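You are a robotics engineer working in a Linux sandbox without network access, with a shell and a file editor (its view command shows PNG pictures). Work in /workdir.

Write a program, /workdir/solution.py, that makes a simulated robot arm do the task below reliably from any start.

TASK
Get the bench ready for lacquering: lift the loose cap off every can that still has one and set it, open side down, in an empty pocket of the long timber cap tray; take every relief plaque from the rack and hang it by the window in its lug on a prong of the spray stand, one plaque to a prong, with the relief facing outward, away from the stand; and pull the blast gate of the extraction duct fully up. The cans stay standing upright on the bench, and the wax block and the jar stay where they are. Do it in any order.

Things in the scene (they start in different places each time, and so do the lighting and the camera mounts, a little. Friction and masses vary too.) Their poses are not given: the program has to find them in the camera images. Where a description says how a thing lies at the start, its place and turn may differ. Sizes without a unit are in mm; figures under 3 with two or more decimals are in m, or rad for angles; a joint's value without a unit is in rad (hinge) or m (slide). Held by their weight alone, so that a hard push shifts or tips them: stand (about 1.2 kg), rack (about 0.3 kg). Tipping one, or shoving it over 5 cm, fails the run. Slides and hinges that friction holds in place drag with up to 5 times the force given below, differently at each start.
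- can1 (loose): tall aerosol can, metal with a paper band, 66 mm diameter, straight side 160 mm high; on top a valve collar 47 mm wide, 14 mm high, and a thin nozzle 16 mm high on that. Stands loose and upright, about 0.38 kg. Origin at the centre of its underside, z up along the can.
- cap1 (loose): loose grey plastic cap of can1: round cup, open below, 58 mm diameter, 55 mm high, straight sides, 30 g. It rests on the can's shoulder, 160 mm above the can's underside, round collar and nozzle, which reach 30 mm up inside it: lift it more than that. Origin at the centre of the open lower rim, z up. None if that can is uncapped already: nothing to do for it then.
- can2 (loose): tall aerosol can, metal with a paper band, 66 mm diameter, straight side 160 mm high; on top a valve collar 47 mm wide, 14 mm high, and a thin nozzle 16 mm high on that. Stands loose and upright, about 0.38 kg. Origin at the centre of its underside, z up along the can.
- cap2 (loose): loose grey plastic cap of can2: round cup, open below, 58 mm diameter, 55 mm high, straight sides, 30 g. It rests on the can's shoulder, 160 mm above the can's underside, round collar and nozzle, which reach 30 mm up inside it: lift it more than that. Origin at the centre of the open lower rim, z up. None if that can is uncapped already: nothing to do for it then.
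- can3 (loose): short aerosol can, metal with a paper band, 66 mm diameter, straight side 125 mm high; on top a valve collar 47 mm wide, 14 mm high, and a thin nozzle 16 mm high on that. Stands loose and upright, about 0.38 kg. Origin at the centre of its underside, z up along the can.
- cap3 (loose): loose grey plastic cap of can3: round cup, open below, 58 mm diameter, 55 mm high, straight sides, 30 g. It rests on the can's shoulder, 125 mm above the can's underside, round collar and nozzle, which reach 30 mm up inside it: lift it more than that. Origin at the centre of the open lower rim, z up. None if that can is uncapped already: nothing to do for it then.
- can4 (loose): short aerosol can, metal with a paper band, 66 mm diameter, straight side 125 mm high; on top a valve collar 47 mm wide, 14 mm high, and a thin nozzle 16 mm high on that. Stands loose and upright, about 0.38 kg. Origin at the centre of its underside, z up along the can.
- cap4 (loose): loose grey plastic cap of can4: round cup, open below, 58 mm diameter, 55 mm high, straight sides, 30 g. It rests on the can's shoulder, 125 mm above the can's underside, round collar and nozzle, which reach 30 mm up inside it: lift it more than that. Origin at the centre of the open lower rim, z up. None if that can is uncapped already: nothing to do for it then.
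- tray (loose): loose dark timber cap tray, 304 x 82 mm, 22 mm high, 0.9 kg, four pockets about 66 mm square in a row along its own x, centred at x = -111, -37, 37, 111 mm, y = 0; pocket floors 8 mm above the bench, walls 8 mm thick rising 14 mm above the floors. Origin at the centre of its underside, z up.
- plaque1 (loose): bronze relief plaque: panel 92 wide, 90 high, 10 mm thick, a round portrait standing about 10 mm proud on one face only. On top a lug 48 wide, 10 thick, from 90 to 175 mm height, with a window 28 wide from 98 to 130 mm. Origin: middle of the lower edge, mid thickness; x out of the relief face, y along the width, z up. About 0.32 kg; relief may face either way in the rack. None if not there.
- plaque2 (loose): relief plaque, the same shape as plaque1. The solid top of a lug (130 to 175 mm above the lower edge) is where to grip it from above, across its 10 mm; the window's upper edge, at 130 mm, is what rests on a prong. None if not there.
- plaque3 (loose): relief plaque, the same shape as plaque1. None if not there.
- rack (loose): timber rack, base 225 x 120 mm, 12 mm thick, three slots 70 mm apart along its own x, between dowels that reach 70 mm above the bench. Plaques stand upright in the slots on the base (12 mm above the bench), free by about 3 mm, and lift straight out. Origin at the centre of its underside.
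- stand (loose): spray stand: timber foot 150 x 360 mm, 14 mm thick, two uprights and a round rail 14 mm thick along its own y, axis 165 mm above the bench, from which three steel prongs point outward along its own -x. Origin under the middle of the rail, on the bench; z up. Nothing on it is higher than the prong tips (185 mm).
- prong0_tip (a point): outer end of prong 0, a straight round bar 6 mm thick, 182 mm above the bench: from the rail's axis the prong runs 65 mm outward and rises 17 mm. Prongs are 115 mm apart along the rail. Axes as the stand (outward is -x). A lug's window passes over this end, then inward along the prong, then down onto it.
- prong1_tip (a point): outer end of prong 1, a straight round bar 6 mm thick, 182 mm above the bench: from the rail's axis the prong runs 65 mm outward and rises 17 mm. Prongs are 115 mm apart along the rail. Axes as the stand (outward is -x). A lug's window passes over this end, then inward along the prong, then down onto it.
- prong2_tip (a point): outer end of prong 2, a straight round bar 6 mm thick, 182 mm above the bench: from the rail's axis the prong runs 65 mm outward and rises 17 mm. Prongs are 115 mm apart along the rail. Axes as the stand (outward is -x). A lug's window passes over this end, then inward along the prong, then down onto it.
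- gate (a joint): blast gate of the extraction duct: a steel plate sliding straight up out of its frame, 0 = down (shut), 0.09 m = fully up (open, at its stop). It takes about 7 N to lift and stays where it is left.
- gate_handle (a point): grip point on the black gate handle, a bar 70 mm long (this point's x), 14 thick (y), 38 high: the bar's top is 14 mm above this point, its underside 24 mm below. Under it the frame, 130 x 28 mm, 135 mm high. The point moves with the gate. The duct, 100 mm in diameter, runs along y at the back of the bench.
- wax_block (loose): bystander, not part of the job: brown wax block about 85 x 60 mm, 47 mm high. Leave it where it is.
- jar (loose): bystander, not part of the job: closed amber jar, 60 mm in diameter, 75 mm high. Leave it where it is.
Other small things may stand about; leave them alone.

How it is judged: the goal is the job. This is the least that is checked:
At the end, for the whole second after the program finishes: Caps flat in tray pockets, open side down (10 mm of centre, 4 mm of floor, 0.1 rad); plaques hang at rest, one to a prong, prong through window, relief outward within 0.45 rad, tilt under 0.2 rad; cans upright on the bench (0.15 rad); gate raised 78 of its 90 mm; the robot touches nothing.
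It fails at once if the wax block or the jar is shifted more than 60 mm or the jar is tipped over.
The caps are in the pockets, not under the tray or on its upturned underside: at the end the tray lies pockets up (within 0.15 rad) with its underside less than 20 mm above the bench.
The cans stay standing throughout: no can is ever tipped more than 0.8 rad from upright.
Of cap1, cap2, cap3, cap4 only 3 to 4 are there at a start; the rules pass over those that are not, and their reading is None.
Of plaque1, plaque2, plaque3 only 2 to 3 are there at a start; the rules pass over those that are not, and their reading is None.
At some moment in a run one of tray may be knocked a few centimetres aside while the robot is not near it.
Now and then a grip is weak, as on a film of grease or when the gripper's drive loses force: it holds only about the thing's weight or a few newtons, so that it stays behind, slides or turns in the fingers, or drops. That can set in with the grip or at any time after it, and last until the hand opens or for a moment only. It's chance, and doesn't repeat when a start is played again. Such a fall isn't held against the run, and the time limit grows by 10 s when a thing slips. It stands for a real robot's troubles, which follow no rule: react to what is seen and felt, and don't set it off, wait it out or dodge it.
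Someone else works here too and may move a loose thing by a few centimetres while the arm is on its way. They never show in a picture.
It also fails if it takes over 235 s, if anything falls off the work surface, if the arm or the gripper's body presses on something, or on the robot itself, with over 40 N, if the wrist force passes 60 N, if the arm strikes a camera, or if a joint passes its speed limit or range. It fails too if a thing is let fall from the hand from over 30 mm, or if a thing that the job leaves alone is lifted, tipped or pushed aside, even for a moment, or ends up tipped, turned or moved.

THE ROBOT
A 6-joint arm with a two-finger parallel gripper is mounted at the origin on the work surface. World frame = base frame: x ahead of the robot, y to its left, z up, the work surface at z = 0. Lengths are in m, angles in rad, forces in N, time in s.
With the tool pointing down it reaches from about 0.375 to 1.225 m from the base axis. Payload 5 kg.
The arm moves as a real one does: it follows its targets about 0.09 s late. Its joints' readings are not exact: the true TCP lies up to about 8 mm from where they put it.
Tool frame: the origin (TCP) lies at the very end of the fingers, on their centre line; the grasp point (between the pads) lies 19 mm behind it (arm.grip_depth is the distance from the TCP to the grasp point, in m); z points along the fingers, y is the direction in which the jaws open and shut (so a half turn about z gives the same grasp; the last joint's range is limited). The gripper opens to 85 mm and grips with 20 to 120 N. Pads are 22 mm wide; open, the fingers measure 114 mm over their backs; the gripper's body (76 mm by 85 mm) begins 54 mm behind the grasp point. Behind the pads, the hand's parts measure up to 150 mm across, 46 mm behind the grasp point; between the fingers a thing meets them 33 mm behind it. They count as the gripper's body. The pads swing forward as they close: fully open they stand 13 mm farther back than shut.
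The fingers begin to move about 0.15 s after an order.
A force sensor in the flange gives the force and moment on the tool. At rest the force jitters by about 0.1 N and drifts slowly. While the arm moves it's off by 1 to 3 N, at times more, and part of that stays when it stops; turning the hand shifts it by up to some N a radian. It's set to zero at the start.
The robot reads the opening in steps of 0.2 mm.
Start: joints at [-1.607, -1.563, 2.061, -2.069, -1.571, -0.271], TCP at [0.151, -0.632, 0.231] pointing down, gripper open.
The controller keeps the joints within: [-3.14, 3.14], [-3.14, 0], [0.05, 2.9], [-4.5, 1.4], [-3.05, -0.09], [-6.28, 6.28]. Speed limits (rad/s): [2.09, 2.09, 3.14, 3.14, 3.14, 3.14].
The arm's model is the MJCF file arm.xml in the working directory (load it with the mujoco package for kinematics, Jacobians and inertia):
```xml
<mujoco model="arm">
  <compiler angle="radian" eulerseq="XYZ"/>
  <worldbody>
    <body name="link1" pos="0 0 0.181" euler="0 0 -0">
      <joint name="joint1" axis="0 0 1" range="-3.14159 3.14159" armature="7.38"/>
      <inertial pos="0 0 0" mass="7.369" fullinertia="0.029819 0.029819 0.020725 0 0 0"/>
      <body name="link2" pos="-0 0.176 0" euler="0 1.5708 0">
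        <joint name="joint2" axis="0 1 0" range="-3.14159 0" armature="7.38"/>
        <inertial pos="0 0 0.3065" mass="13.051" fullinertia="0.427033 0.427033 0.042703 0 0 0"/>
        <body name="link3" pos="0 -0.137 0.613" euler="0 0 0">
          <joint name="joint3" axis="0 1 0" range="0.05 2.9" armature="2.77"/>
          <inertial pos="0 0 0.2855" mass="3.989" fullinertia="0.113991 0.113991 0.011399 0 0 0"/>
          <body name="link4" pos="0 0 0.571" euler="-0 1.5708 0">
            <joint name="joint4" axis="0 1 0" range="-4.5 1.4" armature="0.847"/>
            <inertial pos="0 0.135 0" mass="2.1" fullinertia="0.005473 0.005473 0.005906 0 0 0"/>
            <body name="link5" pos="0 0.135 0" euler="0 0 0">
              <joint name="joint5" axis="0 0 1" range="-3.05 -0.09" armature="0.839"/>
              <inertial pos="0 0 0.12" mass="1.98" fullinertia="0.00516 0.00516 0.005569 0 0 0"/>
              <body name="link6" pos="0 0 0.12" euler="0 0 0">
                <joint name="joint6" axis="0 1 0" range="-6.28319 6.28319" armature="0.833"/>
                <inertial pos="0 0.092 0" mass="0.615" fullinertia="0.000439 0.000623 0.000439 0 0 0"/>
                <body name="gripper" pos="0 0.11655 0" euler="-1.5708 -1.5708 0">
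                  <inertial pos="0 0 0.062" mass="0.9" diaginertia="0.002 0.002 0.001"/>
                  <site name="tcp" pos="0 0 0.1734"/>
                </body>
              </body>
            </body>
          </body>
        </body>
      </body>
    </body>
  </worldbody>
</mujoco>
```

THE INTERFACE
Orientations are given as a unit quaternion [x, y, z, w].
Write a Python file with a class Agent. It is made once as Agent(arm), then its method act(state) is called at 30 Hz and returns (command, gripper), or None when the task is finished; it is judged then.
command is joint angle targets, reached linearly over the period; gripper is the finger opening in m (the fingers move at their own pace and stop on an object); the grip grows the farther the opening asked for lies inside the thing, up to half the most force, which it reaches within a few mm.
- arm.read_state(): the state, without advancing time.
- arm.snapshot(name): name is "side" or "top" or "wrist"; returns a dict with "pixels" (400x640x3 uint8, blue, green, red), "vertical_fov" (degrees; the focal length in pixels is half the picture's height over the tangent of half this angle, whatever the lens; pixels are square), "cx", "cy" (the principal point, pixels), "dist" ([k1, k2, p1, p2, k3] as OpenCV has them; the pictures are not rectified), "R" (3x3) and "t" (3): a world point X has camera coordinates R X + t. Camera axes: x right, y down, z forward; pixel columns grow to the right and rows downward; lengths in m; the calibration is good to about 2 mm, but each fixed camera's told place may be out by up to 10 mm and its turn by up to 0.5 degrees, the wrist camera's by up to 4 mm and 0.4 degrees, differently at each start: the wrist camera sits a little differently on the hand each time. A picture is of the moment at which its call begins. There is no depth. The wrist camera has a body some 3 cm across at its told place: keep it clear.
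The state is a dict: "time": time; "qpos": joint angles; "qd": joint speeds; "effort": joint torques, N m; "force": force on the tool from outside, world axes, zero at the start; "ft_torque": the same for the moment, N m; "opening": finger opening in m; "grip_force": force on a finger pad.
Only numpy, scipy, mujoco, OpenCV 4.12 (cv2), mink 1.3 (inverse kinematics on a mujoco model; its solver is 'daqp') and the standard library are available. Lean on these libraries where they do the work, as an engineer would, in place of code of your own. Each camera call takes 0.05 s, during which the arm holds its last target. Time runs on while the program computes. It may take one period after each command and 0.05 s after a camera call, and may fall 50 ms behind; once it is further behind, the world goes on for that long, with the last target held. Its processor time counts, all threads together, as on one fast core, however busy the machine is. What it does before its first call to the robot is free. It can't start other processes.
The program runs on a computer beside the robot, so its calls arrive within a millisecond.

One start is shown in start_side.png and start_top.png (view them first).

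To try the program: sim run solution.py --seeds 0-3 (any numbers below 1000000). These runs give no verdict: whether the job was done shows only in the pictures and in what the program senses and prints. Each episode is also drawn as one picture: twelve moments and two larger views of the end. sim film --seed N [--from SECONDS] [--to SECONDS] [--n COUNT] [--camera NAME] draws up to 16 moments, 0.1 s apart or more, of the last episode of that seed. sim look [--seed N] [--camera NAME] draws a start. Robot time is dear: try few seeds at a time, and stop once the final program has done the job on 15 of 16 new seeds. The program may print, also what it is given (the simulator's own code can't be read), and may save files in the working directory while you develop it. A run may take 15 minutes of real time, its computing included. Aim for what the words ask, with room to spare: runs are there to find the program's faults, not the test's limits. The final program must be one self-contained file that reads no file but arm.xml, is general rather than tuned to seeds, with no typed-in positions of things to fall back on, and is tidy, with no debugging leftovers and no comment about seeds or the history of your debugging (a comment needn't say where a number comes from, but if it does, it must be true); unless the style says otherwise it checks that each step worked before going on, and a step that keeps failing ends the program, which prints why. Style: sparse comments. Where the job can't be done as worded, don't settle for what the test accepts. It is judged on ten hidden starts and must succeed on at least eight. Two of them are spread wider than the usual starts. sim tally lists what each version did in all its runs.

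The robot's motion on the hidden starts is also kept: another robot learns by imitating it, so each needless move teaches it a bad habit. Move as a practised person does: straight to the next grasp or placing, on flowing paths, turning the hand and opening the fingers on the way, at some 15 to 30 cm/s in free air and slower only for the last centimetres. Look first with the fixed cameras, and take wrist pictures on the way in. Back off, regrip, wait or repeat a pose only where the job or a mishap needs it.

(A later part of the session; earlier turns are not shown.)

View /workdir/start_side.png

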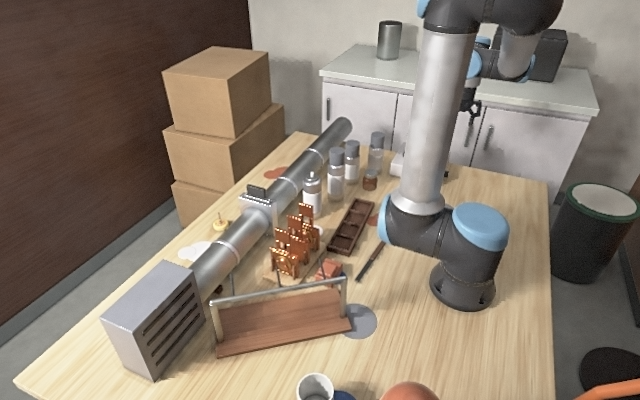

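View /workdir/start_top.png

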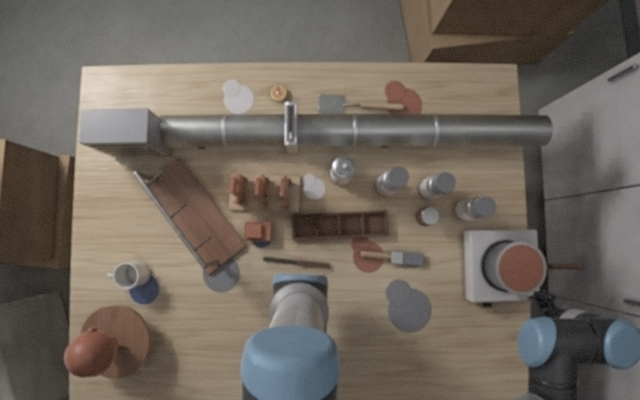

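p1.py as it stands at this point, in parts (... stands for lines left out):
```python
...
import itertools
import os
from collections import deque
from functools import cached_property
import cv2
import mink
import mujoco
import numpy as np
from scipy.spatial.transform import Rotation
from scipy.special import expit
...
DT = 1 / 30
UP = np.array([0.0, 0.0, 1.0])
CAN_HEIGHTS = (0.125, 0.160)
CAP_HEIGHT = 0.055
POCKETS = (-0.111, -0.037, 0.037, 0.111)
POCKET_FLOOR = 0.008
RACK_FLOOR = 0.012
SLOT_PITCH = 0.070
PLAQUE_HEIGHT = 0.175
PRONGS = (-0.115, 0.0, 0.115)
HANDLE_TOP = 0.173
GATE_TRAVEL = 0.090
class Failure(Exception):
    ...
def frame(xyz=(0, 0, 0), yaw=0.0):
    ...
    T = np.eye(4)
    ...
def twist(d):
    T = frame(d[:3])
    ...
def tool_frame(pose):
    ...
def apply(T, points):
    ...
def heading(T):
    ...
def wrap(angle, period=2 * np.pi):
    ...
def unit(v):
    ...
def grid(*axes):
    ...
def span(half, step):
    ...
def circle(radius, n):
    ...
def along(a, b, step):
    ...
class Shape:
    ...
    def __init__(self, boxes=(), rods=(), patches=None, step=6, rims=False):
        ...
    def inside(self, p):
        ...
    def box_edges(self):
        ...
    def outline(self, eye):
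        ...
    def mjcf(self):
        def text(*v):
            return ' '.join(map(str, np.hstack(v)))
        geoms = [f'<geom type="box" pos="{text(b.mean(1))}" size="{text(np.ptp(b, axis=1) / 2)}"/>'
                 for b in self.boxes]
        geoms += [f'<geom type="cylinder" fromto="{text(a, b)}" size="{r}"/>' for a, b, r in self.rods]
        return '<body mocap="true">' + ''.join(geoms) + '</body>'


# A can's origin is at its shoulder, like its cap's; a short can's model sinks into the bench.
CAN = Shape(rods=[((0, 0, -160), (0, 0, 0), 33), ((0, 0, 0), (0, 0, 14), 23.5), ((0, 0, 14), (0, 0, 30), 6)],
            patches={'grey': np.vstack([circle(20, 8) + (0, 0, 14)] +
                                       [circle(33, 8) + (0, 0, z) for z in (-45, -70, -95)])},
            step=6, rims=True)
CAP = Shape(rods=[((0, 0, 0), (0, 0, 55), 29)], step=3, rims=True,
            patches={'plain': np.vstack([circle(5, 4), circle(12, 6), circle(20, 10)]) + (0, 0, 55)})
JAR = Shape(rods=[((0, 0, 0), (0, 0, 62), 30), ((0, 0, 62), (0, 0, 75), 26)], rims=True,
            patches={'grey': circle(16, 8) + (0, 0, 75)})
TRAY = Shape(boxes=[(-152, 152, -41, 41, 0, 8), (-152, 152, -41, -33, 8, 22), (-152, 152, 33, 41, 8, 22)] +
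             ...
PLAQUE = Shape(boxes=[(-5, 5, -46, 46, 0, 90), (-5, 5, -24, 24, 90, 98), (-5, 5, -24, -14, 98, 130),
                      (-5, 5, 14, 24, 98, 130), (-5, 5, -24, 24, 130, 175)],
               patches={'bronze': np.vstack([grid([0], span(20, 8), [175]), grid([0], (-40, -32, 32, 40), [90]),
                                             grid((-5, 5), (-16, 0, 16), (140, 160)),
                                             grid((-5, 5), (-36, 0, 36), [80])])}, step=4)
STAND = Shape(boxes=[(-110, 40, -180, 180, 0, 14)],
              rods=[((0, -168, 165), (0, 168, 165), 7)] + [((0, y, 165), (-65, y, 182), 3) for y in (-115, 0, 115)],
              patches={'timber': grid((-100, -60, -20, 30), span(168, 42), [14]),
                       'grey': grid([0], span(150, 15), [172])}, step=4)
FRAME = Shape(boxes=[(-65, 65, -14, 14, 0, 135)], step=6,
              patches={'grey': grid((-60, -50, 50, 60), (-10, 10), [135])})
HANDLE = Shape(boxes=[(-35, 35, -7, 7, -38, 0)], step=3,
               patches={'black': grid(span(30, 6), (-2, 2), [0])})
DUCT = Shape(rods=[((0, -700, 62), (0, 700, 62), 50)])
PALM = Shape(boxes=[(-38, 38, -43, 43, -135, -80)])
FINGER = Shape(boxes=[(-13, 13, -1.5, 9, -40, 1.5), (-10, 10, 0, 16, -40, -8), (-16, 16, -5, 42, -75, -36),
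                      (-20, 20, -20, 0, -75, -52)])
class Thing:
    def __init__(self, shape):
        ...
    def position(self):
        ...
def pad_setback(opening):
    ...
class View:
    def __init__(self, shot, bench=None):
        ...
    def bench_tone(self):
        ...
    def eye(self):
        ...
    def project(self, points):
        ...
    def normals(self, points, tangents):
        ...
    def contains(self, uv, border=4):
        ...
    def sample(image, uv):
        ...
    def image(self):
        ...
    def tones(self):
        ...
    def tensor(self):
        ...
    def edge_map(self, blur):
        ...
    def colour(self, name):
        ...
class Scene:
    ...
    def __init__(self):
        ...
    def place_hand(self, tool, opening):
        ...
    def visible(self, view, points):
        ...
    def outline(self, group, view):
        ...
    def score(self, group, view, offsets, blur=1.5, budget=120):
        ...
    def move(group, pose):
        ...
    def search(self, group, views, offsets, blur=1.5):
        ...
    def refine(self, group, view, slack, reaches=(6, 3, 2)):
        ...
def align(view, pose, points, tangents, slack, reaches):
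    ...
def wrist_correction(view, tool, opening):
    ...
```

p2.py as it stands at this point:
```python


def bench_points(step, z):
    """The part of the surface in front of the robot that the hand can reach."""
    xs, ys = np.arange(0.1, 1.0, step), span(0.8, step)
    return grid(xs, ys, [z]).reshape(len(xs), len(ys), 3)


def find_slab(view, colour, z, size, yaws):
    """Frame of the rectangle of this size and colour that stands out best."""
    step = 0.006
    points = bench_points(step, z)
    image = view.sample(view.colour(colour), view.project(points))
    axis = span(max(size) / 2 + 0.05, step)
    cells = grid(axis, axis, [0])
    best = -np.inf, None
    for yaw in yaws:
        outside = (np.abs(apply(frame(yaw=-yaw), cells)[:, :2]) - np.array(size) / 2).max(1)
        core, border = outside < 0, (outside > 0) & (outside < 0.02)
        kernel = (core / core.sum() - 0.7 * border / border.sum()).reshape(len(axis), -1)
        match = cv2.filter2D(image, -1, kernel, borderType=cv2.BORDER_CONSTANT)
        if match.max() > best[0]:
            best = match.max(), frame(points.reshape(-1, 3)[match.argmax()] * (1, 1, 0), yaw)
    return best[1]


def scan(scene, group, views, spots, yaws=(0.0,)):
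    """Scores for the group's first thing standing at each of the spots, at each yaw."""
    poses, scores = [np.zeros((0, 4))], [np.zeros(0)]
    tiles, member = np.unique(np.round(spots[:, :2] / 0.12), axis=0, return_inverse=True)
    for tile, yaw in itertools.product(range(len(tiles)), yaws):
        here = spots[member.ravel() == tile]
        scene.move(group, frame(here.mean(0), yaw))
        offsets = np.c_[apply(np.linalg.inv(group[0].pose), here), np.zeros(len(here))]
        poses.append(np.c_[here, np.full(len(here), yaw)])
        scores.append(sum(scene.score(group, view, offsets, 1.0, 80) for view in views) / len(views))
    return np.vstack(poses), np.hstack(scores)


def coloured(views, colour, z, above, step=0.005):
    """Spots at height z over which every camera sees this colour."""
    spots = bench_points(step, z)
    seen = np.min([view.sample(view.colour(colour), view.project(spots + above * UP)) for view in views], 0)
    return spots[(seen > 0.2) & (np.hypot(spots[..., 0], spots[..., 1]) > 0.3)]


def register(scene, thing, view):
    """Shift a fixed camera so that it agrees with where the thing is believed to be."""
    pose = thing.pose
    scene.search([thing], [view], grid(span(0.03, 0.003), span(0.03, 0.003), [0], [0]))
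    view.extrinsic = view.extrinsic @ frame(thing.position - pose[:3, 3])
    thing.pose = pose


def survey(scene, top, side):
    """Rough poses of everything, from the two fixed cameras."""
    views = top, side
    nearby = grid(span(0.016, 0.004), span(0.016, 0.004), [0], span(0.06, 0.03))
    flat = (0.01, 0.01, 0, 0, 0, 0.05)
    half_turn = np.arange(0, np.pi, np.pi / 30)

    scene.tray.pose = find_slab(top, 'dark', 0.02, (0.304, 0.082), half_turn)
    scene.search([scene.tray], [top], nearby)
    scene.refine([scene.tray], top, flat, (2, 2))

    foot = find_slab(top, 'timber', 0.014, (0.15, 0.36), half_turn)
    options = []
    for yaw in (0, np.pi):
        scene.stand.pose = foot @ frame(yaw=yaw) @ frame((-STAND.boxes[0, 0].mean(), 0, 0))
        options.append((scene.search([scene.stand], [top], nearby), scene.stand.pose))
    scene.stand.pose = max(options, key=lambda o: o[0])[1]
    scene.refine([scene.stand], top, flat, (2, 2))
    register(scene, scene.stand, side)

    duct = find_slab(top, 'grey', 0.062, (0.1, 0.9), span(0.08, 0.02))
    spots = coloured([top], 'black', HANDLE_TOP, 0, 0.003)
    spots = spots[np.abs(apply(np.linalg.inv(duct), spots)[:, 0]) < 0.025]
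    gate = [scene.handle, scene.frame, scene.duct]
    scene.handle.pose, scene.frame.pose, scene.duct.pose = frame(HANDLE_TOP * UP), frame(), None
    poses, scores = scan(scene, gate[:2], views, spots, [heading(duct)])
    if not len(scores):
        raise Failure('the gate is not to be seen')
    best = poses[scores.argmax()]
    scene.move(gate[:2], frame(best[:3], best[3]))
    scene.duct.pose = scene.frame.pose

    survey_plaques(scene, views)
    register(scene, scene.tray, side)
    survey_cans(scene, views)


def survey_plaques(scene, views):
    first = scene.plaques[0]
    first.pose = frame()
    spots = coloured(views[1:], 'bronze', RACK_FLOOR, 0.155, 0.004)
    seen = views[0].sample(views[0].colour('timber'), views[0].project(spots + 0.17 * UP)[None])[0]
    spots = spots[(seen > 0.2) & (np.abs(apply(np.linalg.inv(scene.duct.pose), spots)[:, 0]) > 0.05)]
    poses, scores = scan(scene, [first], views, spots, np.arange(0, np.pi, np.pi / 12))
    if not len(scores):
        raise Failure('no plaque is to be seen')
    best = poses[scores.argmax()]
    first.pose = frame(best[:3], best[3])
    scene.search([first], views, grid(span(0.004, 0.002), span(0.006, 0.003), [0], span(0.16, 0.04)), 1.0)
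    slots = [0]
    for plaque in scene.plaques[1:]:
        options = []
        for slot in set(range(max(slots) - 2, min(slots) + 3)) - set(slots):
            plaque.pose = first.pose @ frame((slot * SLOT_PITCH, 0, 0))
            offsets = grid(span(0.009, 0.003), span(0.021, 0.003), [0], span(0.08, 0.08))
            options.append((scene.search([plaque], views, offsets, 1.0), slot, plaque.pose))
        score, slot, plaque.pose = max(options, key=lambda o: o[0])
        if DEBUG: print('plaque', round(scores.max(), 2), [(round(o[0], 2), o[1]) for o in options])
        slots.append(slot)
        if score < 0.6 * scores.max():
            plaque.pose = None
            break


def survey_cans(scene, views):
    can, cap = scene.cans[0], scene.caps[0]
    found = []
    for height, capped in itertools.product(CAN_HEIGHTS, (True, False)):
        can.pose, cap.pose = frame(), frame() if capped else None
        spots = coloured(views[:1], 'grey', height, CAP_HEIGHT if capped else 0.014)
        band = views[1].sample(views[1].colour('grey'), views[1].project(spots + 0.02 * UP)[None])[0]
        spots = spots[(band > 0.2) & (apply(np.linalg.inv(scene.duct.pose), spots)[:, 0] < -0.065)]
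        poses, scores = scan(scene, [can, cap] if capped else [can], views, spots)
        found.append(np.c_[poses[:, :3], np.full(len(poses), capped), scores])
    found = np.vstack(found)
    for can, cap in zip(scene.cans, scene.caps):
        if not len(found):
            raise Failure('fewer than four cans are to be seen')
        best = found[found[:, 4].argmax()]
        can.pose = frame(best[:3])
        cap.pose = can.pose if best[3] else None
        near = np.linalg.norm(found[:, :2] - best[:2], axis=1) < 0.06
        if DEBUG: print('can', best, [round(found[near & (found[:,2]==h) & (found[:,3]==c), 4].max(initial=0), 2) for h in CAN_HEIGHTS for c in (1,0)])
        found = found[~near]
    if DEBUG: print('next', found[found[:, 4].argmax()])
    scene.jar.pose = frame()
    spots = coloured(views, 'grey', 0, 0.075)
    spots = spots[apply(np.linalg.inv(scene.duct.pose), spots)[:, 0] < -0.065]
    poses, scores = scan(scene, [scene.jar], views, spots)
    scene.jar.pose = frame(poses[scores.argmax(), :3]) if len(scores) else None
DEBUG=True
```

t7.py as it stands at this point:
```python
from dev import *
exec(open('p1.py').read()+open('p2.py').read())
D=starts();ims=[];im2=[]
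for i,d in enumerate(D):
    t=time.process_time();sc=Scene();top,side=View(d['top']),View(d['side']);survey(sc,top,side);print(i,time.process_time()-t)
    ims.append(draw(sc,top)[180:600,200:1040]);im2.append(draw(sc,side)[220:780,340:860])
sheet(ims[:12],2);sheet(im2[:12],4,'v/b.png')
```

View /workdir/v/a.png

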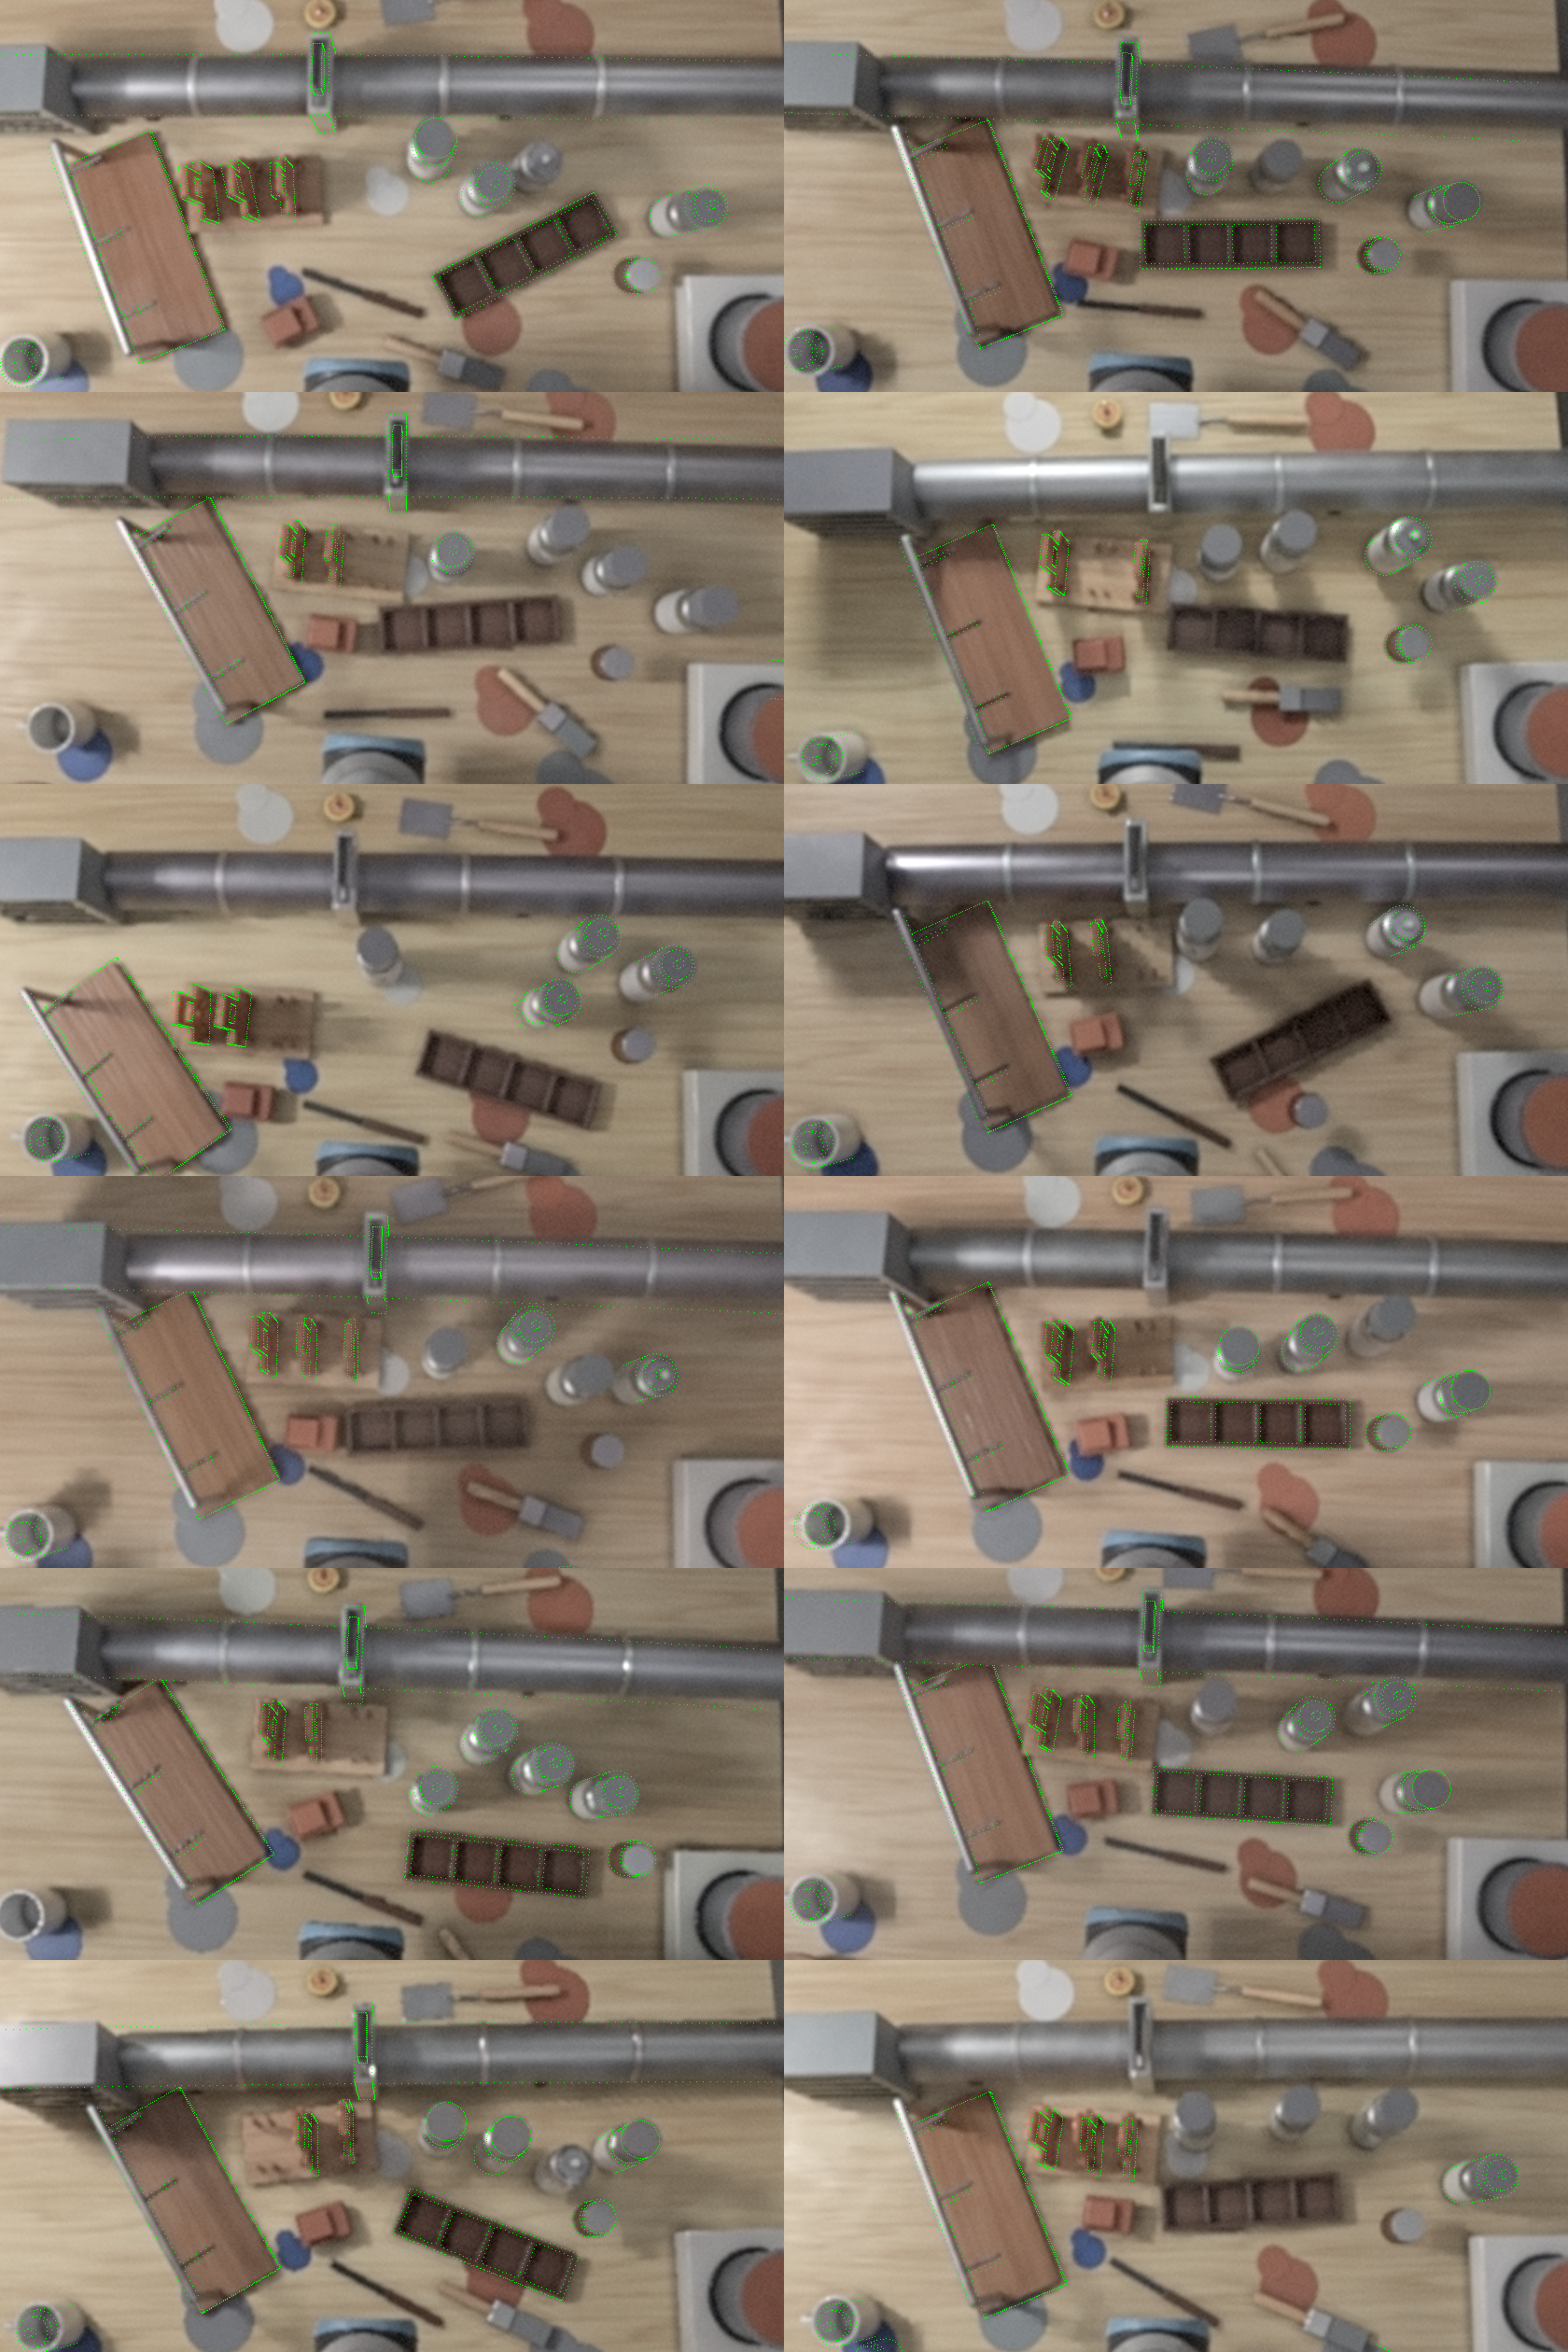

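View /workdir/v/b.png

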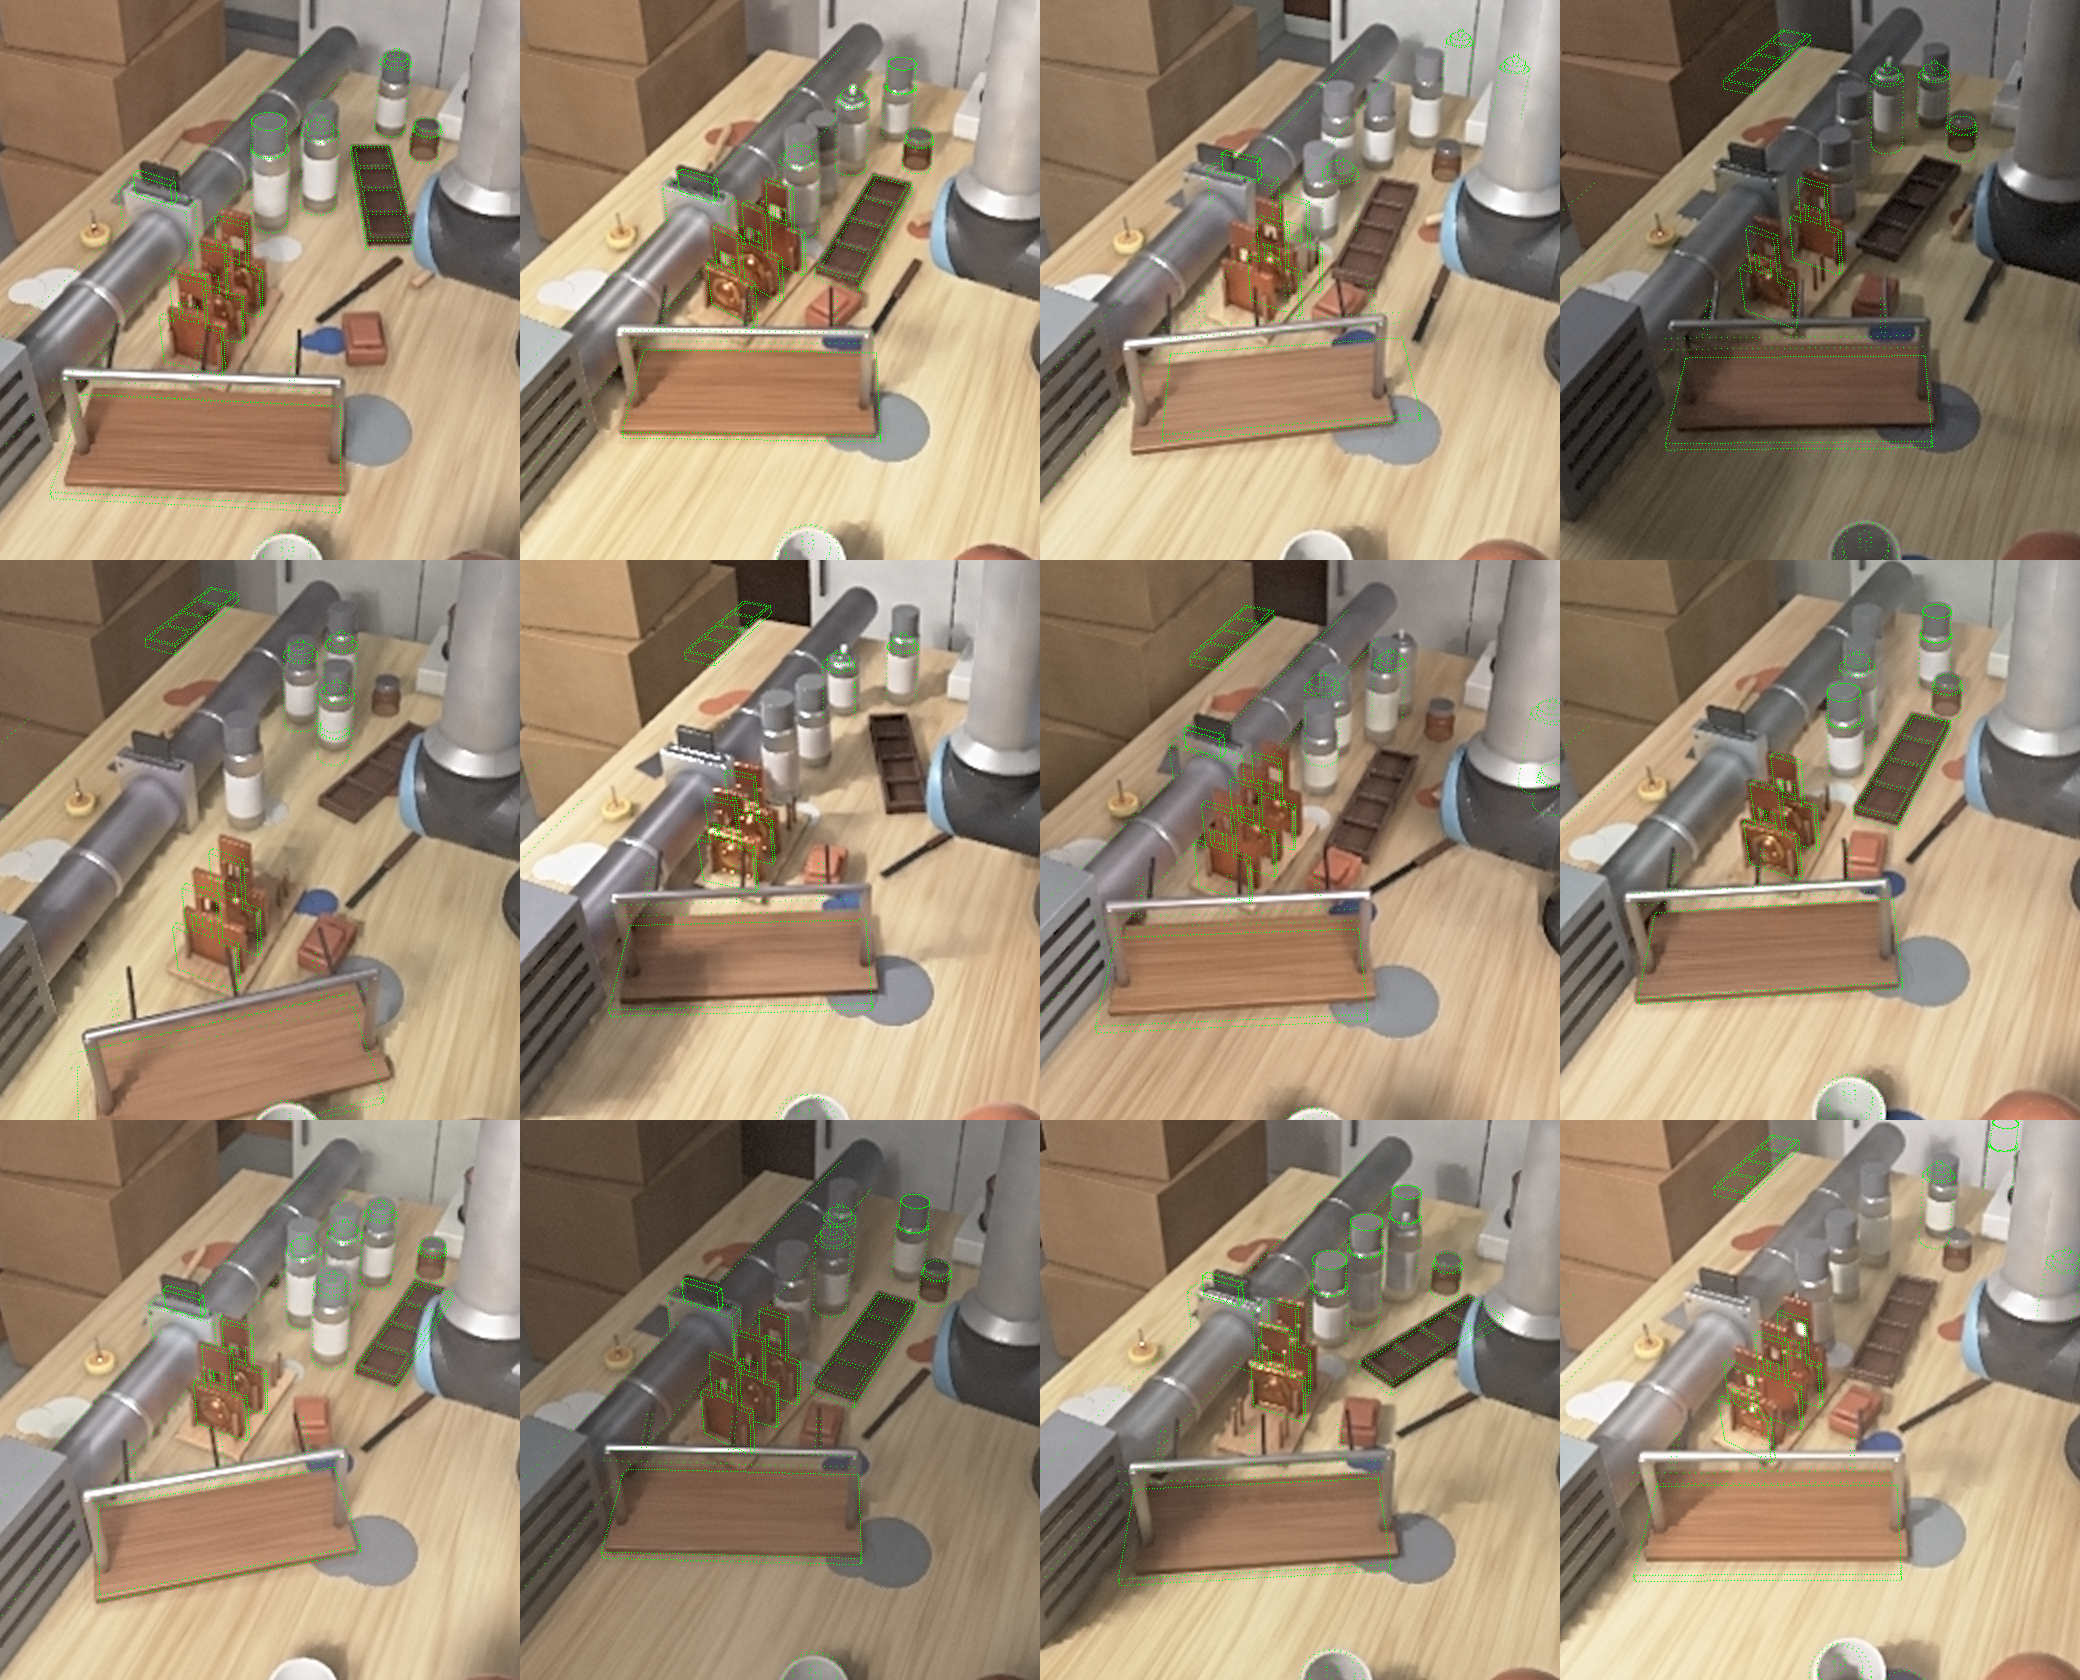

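```bash
cd /workdir; python - <<'E'
s=open('p1.py').read()
s=s.replace("""            patches={'grey': np.vstack([circle(20, 8) + (0, 0, 14)] +
                                       [circle(33, 8) + (0, 0, z) for z in (-45, -70, -95)])},""","""            patches={'grey': np.vstack([circle(33, 8) + (0, 0, z) for z in (-45, -70, -95)]),
                     'shiny': np.vstack([circle(7, 4), circle(14, 6), circle(22, 8)]) + (0, 0, 14)},""")
s=s.replace("""                'dark':""","""                'shiny': lambda: np.minimum((0.55 - warmth) * 10, (self.tensor[0] - 12) / 4),
                'wood': lambda: np.minimum(1.5 - np.abs(redder) * 40, (0.4 - np.abs(warmth - 1)) * 10),
                'dark':""")
open('p1.py','w').write(s)
E
cat > p2.py <<'E'


class Survey:
    """Rough poses of everything on the bench, from the two fixed cameras."""

    def __init__(self, scene, top, side):
        self.scene, self.top, self.side = scene, top, side
        self.views = top, side
        xs, ys = np.arange(0.1, 1.1, 0.005), span(0.9, 0.005)
        self.floor = grid(xs, ys, [0]).reshape(len(xs), len(ys), 3)
        wood = cv2.morphologyEx(np.uint8(self.tint(top, 'wood', self.floor) > 0.5), cv2.MORPH_OPEN, np.ones((7, 7)))
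        _, labels, stats, _ = cv2.connectedComponentsWithStats(wood)
        large = 1 + np.flatnonzero(stats[1:, cv2.CC_STAT_AREA] > 0.08 * wood.sum())
        hull = cv2.convexHull(cv2.findNonZero(np.uint8(np.isin(labels, large))))
        bench = cv2.erode(cv2.fillConvexPoly(np.zeros_like(wood), hull, 1), np.ones((19, 19))) > 0
        self.bench = bench & (np.linalg.norm(self.floor, axis=2) > 0.3)

    @staticmethod
    def tint(view, colour, points):
        uv = view.project(points)
        return view.sample(view.colour(colour), uv if uv.ndim == 3 else uv[None]).reshape(uv.shape[:-1])

    def spots(self, z, *tests):
        """Places at height z that pass every test (view, colour, offset from the place)."""
        spots = self.floor[self.bench] + z * UP
        for view, colour, offset in tests:
            spots = spots[self.tint(view, colour, spots + offset) > 0.2] if len(spots) else spots
        return spots

    def before_duct(self, spots):
        return spots[apply(np.linalg.inv(self.scene.duct.pose), spots)[:, 0] < -0.065]

    def slab(self, colour, z, size, yaws):
        """Frame of the rectangle of this size and colour that stands out best."""
        image = self.tint(self.top, colour, self.floor + z * UP)
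        axis = span(max(size) / 2 + 0.05, 0.005)
        cells = grid(axis, axis, [0])
        options = []
        for yaw in yaws:
            outside = (np.abs(apply(frame(yaw=-yaw), cells)[:, :2]) - np.array(size) / 2).max(1)
            core, border = outside < 0, (outside > 0) & (outside < 0.02)
            kernel = np.float32(core / core.sum() - 0.7 * border / border.sum()).reshape(len(axis), -1)
            match = cv2.filter2D(image, -1, kernel, borderType=cv2.BORDER_CONSTANT)[self.bench]
            options.append((match.max(), frame(self.floor[self.bench][match.argmax()], yaw)))
        return best_of(options)

    def scan(self, group, spots, yaws=(0.0,)):
        """Rows (x, y, z, yaw, score) for the group standing at each of the spots."""
        rows = [np.zeros((0, 5))]
        tiles, member = np.unique(np.round(spots[:, :2] / 0.15), axis=0, return_inverse=True)
        for tile, yaw in itertools.product(range(len(tiles)), yaws):
            here = spots[member.ravel() == tile]
            self.scene.move(group, frame(here.mean(0), yaw))
            offsets = np.c_[apply(np.linalg.inv(group[0].pose), here), np.zeros(len(here))]
            scores = np.mean([self.scene.score(group, view, offsets, 1.0, 80) for view in self.views], 0)
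            rows.append(np.c_[here, np.full(len(here), yaw), scores])
        return np.vstack(rows)

    def settle(self, group, rows, name):
        if not len(rows):
            raise Failure(f'the {name} is not to be seen')
        best = rows[rows[:, 4].argmax()]
        self.scene.move(group, frame(best[:3], best[3]))
        return best[4]

    def register(self, thing):
        """Shift the side camera so that it agrees with the top one about this thing."""
        pose = thing.pose
        self.scene.search([thing], [self.side], grid(span(0.03, 0.003), span(0.03, 0.003), [0], [0]))
        self.side.extrinsic = self.side.extrinsic @ frame(thing.position - pose[:3, 3])
        thing.pose = pose

    def polish(self, thing, pose):
        thing.pose = pose
        nearby = grid(span(0.012, 0.004), span(0.012, 0.004), [0], span(0.06, 0.03))
        score = self.scene.search([thing], [self.top], nearby)
        self.scene.refine([thing], self.top, (0.01, 0.01, 0, 0, 0, 0.05), (2, 2))
        return score, thing.pose

    def everything(self):
        scene = self.scene
        half_turn = np.arange(0, np.pi, np.pi / 24)
        self.polish(scene.tray, self.slab('dark', 0.02, (0.304, 0.082), half_turn))
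        foot = self.slab('timber', 0.014, (0.15, 0.36), half_turn)
        rail = frame((-STAND.boxes[0, 0].mean(), 0, 0))
        scene.stand.pose = best_of([self.polish(scene.stand, foot @ frame(yaw=yaw) @ rail) for yaw in (0, np.pi)])
        self.register(scene.stand)
        self.gate()
        self.plaques()
        self.register(scene.tray)
        self.cans()
        self.jar()

    def gate(self):
        scene = self.scene
        duct = self.slab('grey', 0.062, (0.1, 0.9), span(0.06, 0.02))
        spots = self.spots(HANDLE_TOP, (self.top, 'grey', 0))
        spots = spots[np.abs(apply(np.linalg.inv(duct), spots)[:, 0]) < 0.02]
        scene.handle.pose, scene.frame.pose = frame(HANDLE_TOP * UP), frame()
        group = [scene.handle, scene.frame]
        self.settle(group, self.scan(group, spots, [heading(duct)]), 'gate')
        scene.duct.pose = scene.frame.pose

    def plaques(self):
        scene, first = self.scene, self.scene.plaques[0]
        first.pose = frame()
        spots = self.spots(RACK_FLOOR, (self.side, 'bronze', 0.155 * UP), (self.top, 'timber', 0.17 * UP),
                           (self.top, 'timber', 0.08 * UP))
        rows = self.scan([first], self.before_duct(spots), np.arange(0, np.pi, np.pi / 10))
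        standard = self.settle([first], rows, 'rack')
        scene.search([first], self.views, grid(span(0.004, 0.002), span(0.006, 0.003), [0], span(0.16, 0.04)), 1.0)
        offsets = grid(span(0.009, 0.003), span(0.021, 0.003), [0], span(0.08, 0.08))
        taken = [0]
        for plaque in scene.plaques[1:]:
            options = []
            for slot in set(range(max(taken) - 2, min(taken) + 3)) - set(taken):
                plaque.pose = first.pose @ frame((slot * SLOT_PITCH, 0, 0))
                score = scene.search([plaque], self.views, offsets, 1.0)
                options.append((score, (score, slot, plaque.pose)))
            score, slot, plaque.pose = best_of(options)
            if DEBUG: print('plaque', round(standard, 2), np.array([o[0] for o in options]).round(2))
            taken.append(slot)
            if score < 0.65 * standard:
                plaque.pose = None
                break

    def cans(self):
        scene = self.scene
        can, cap = scene.cans[0], scene.caps[0]
        rows = []
        for height, capped in itertools.product(CAN_HEIGHTS, (True, False)):
            can.pose, cap.pose = frame(), frame() if capped else None
            lid = (CAP_HEIGHT if capped else 0.014) * UP
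            spots = self.spots(height, (self.top, 'grey', -0.06 * UP), (self.side, 'grey', 0.02 * UP),
                               *[(self.top, 'grey', lid + offset) for offset in circle(0.015, 4)])
            spots = spots[self.side.contains(self.side.project(spots * (1, 1, 0)))]
            found = self.scan([can, cap] if capped else [can], self.before_duct(spots))
            rows.append(np.c_[found, np.full(len(found), capped)])
        rows = np.vstack(rows)
        for can, cap in zip(scene.cans, scene.caps):
            self.settle([can], rows, 'last can')
            cap.pose = can.pose if rows[rows[:, 4].argmax(), 5] else None
            near = np.linalg.norm(rows[:, :2] - can.position[:2], axis=1) < 0.06
            if DEBUG: print('can', can.position, np.array([rows[near & (rows[:,2]==h) & (rows[:,5]==c), 4].max(initial=0) for h in CAN_HEIGHTS for c in (1,0)]).round(2))
            rows = rows[~near]
        if DEBUG: print('next', rows[rows[:, 4].argmax()])

    def jar(self):
        jar = self.scene.jar
        jar.pose = frame()
        spots = self.spots(0, (self.side, 'grey', 0.075 * UP),
                           *[(self.top, 'grey', 0.075 * UP + offset) for offset in circle(0.012, 4)])
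        for can in self.scene.cans:
            spots = spots[np.linalg.norm((spots - can.position)[:, :2], axis=1) > 0.06]
        rows = self.scan([jar], self.before_duct(spots))
        jar.pose = frame(rows[rows[:, 4].argmax(), :3]) if len(rows) else None


def best_of(options):
    return max(options, key=lambda option: option[0])[1]
DEBUG=True
E
sed -i 's/survey(sc,top,side)/Survey(sc,top,side).everything()/' t7.py; python t7.py
```

View /workdir/v/b.png

```text
Traceback (most recent call last):
  File "/workdir/t7.py", line 5, in <module>
    t=time.process_time();sc=Scene();top,side=View(d['top']),View(d['side']);Survey(sc,top,side).everything();print(i,time.process_time()-t)
                                                                             ~~~~~~~~~~~~~~~~~~~~~~~~~~~~~~^^
  File "<string>", line 510, in everything
  File "<string>", line 519, in gate
  File "<string>", line 449, in spots
  File "<string>", line 443, in tint
  File "<string>", line 230, in sample
cv2.error: OpenCV(4.12.0) /io/opencv/modules/imgproc/src/imgwarp.cpp:1713: error: (-215:Assertion failed) dst.cols < SHRT_MAX && dst.rows < SHRT_MAX && src.cols < SHRT_MAX && src.rows < SHRT_MAX in function 'remap'
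```

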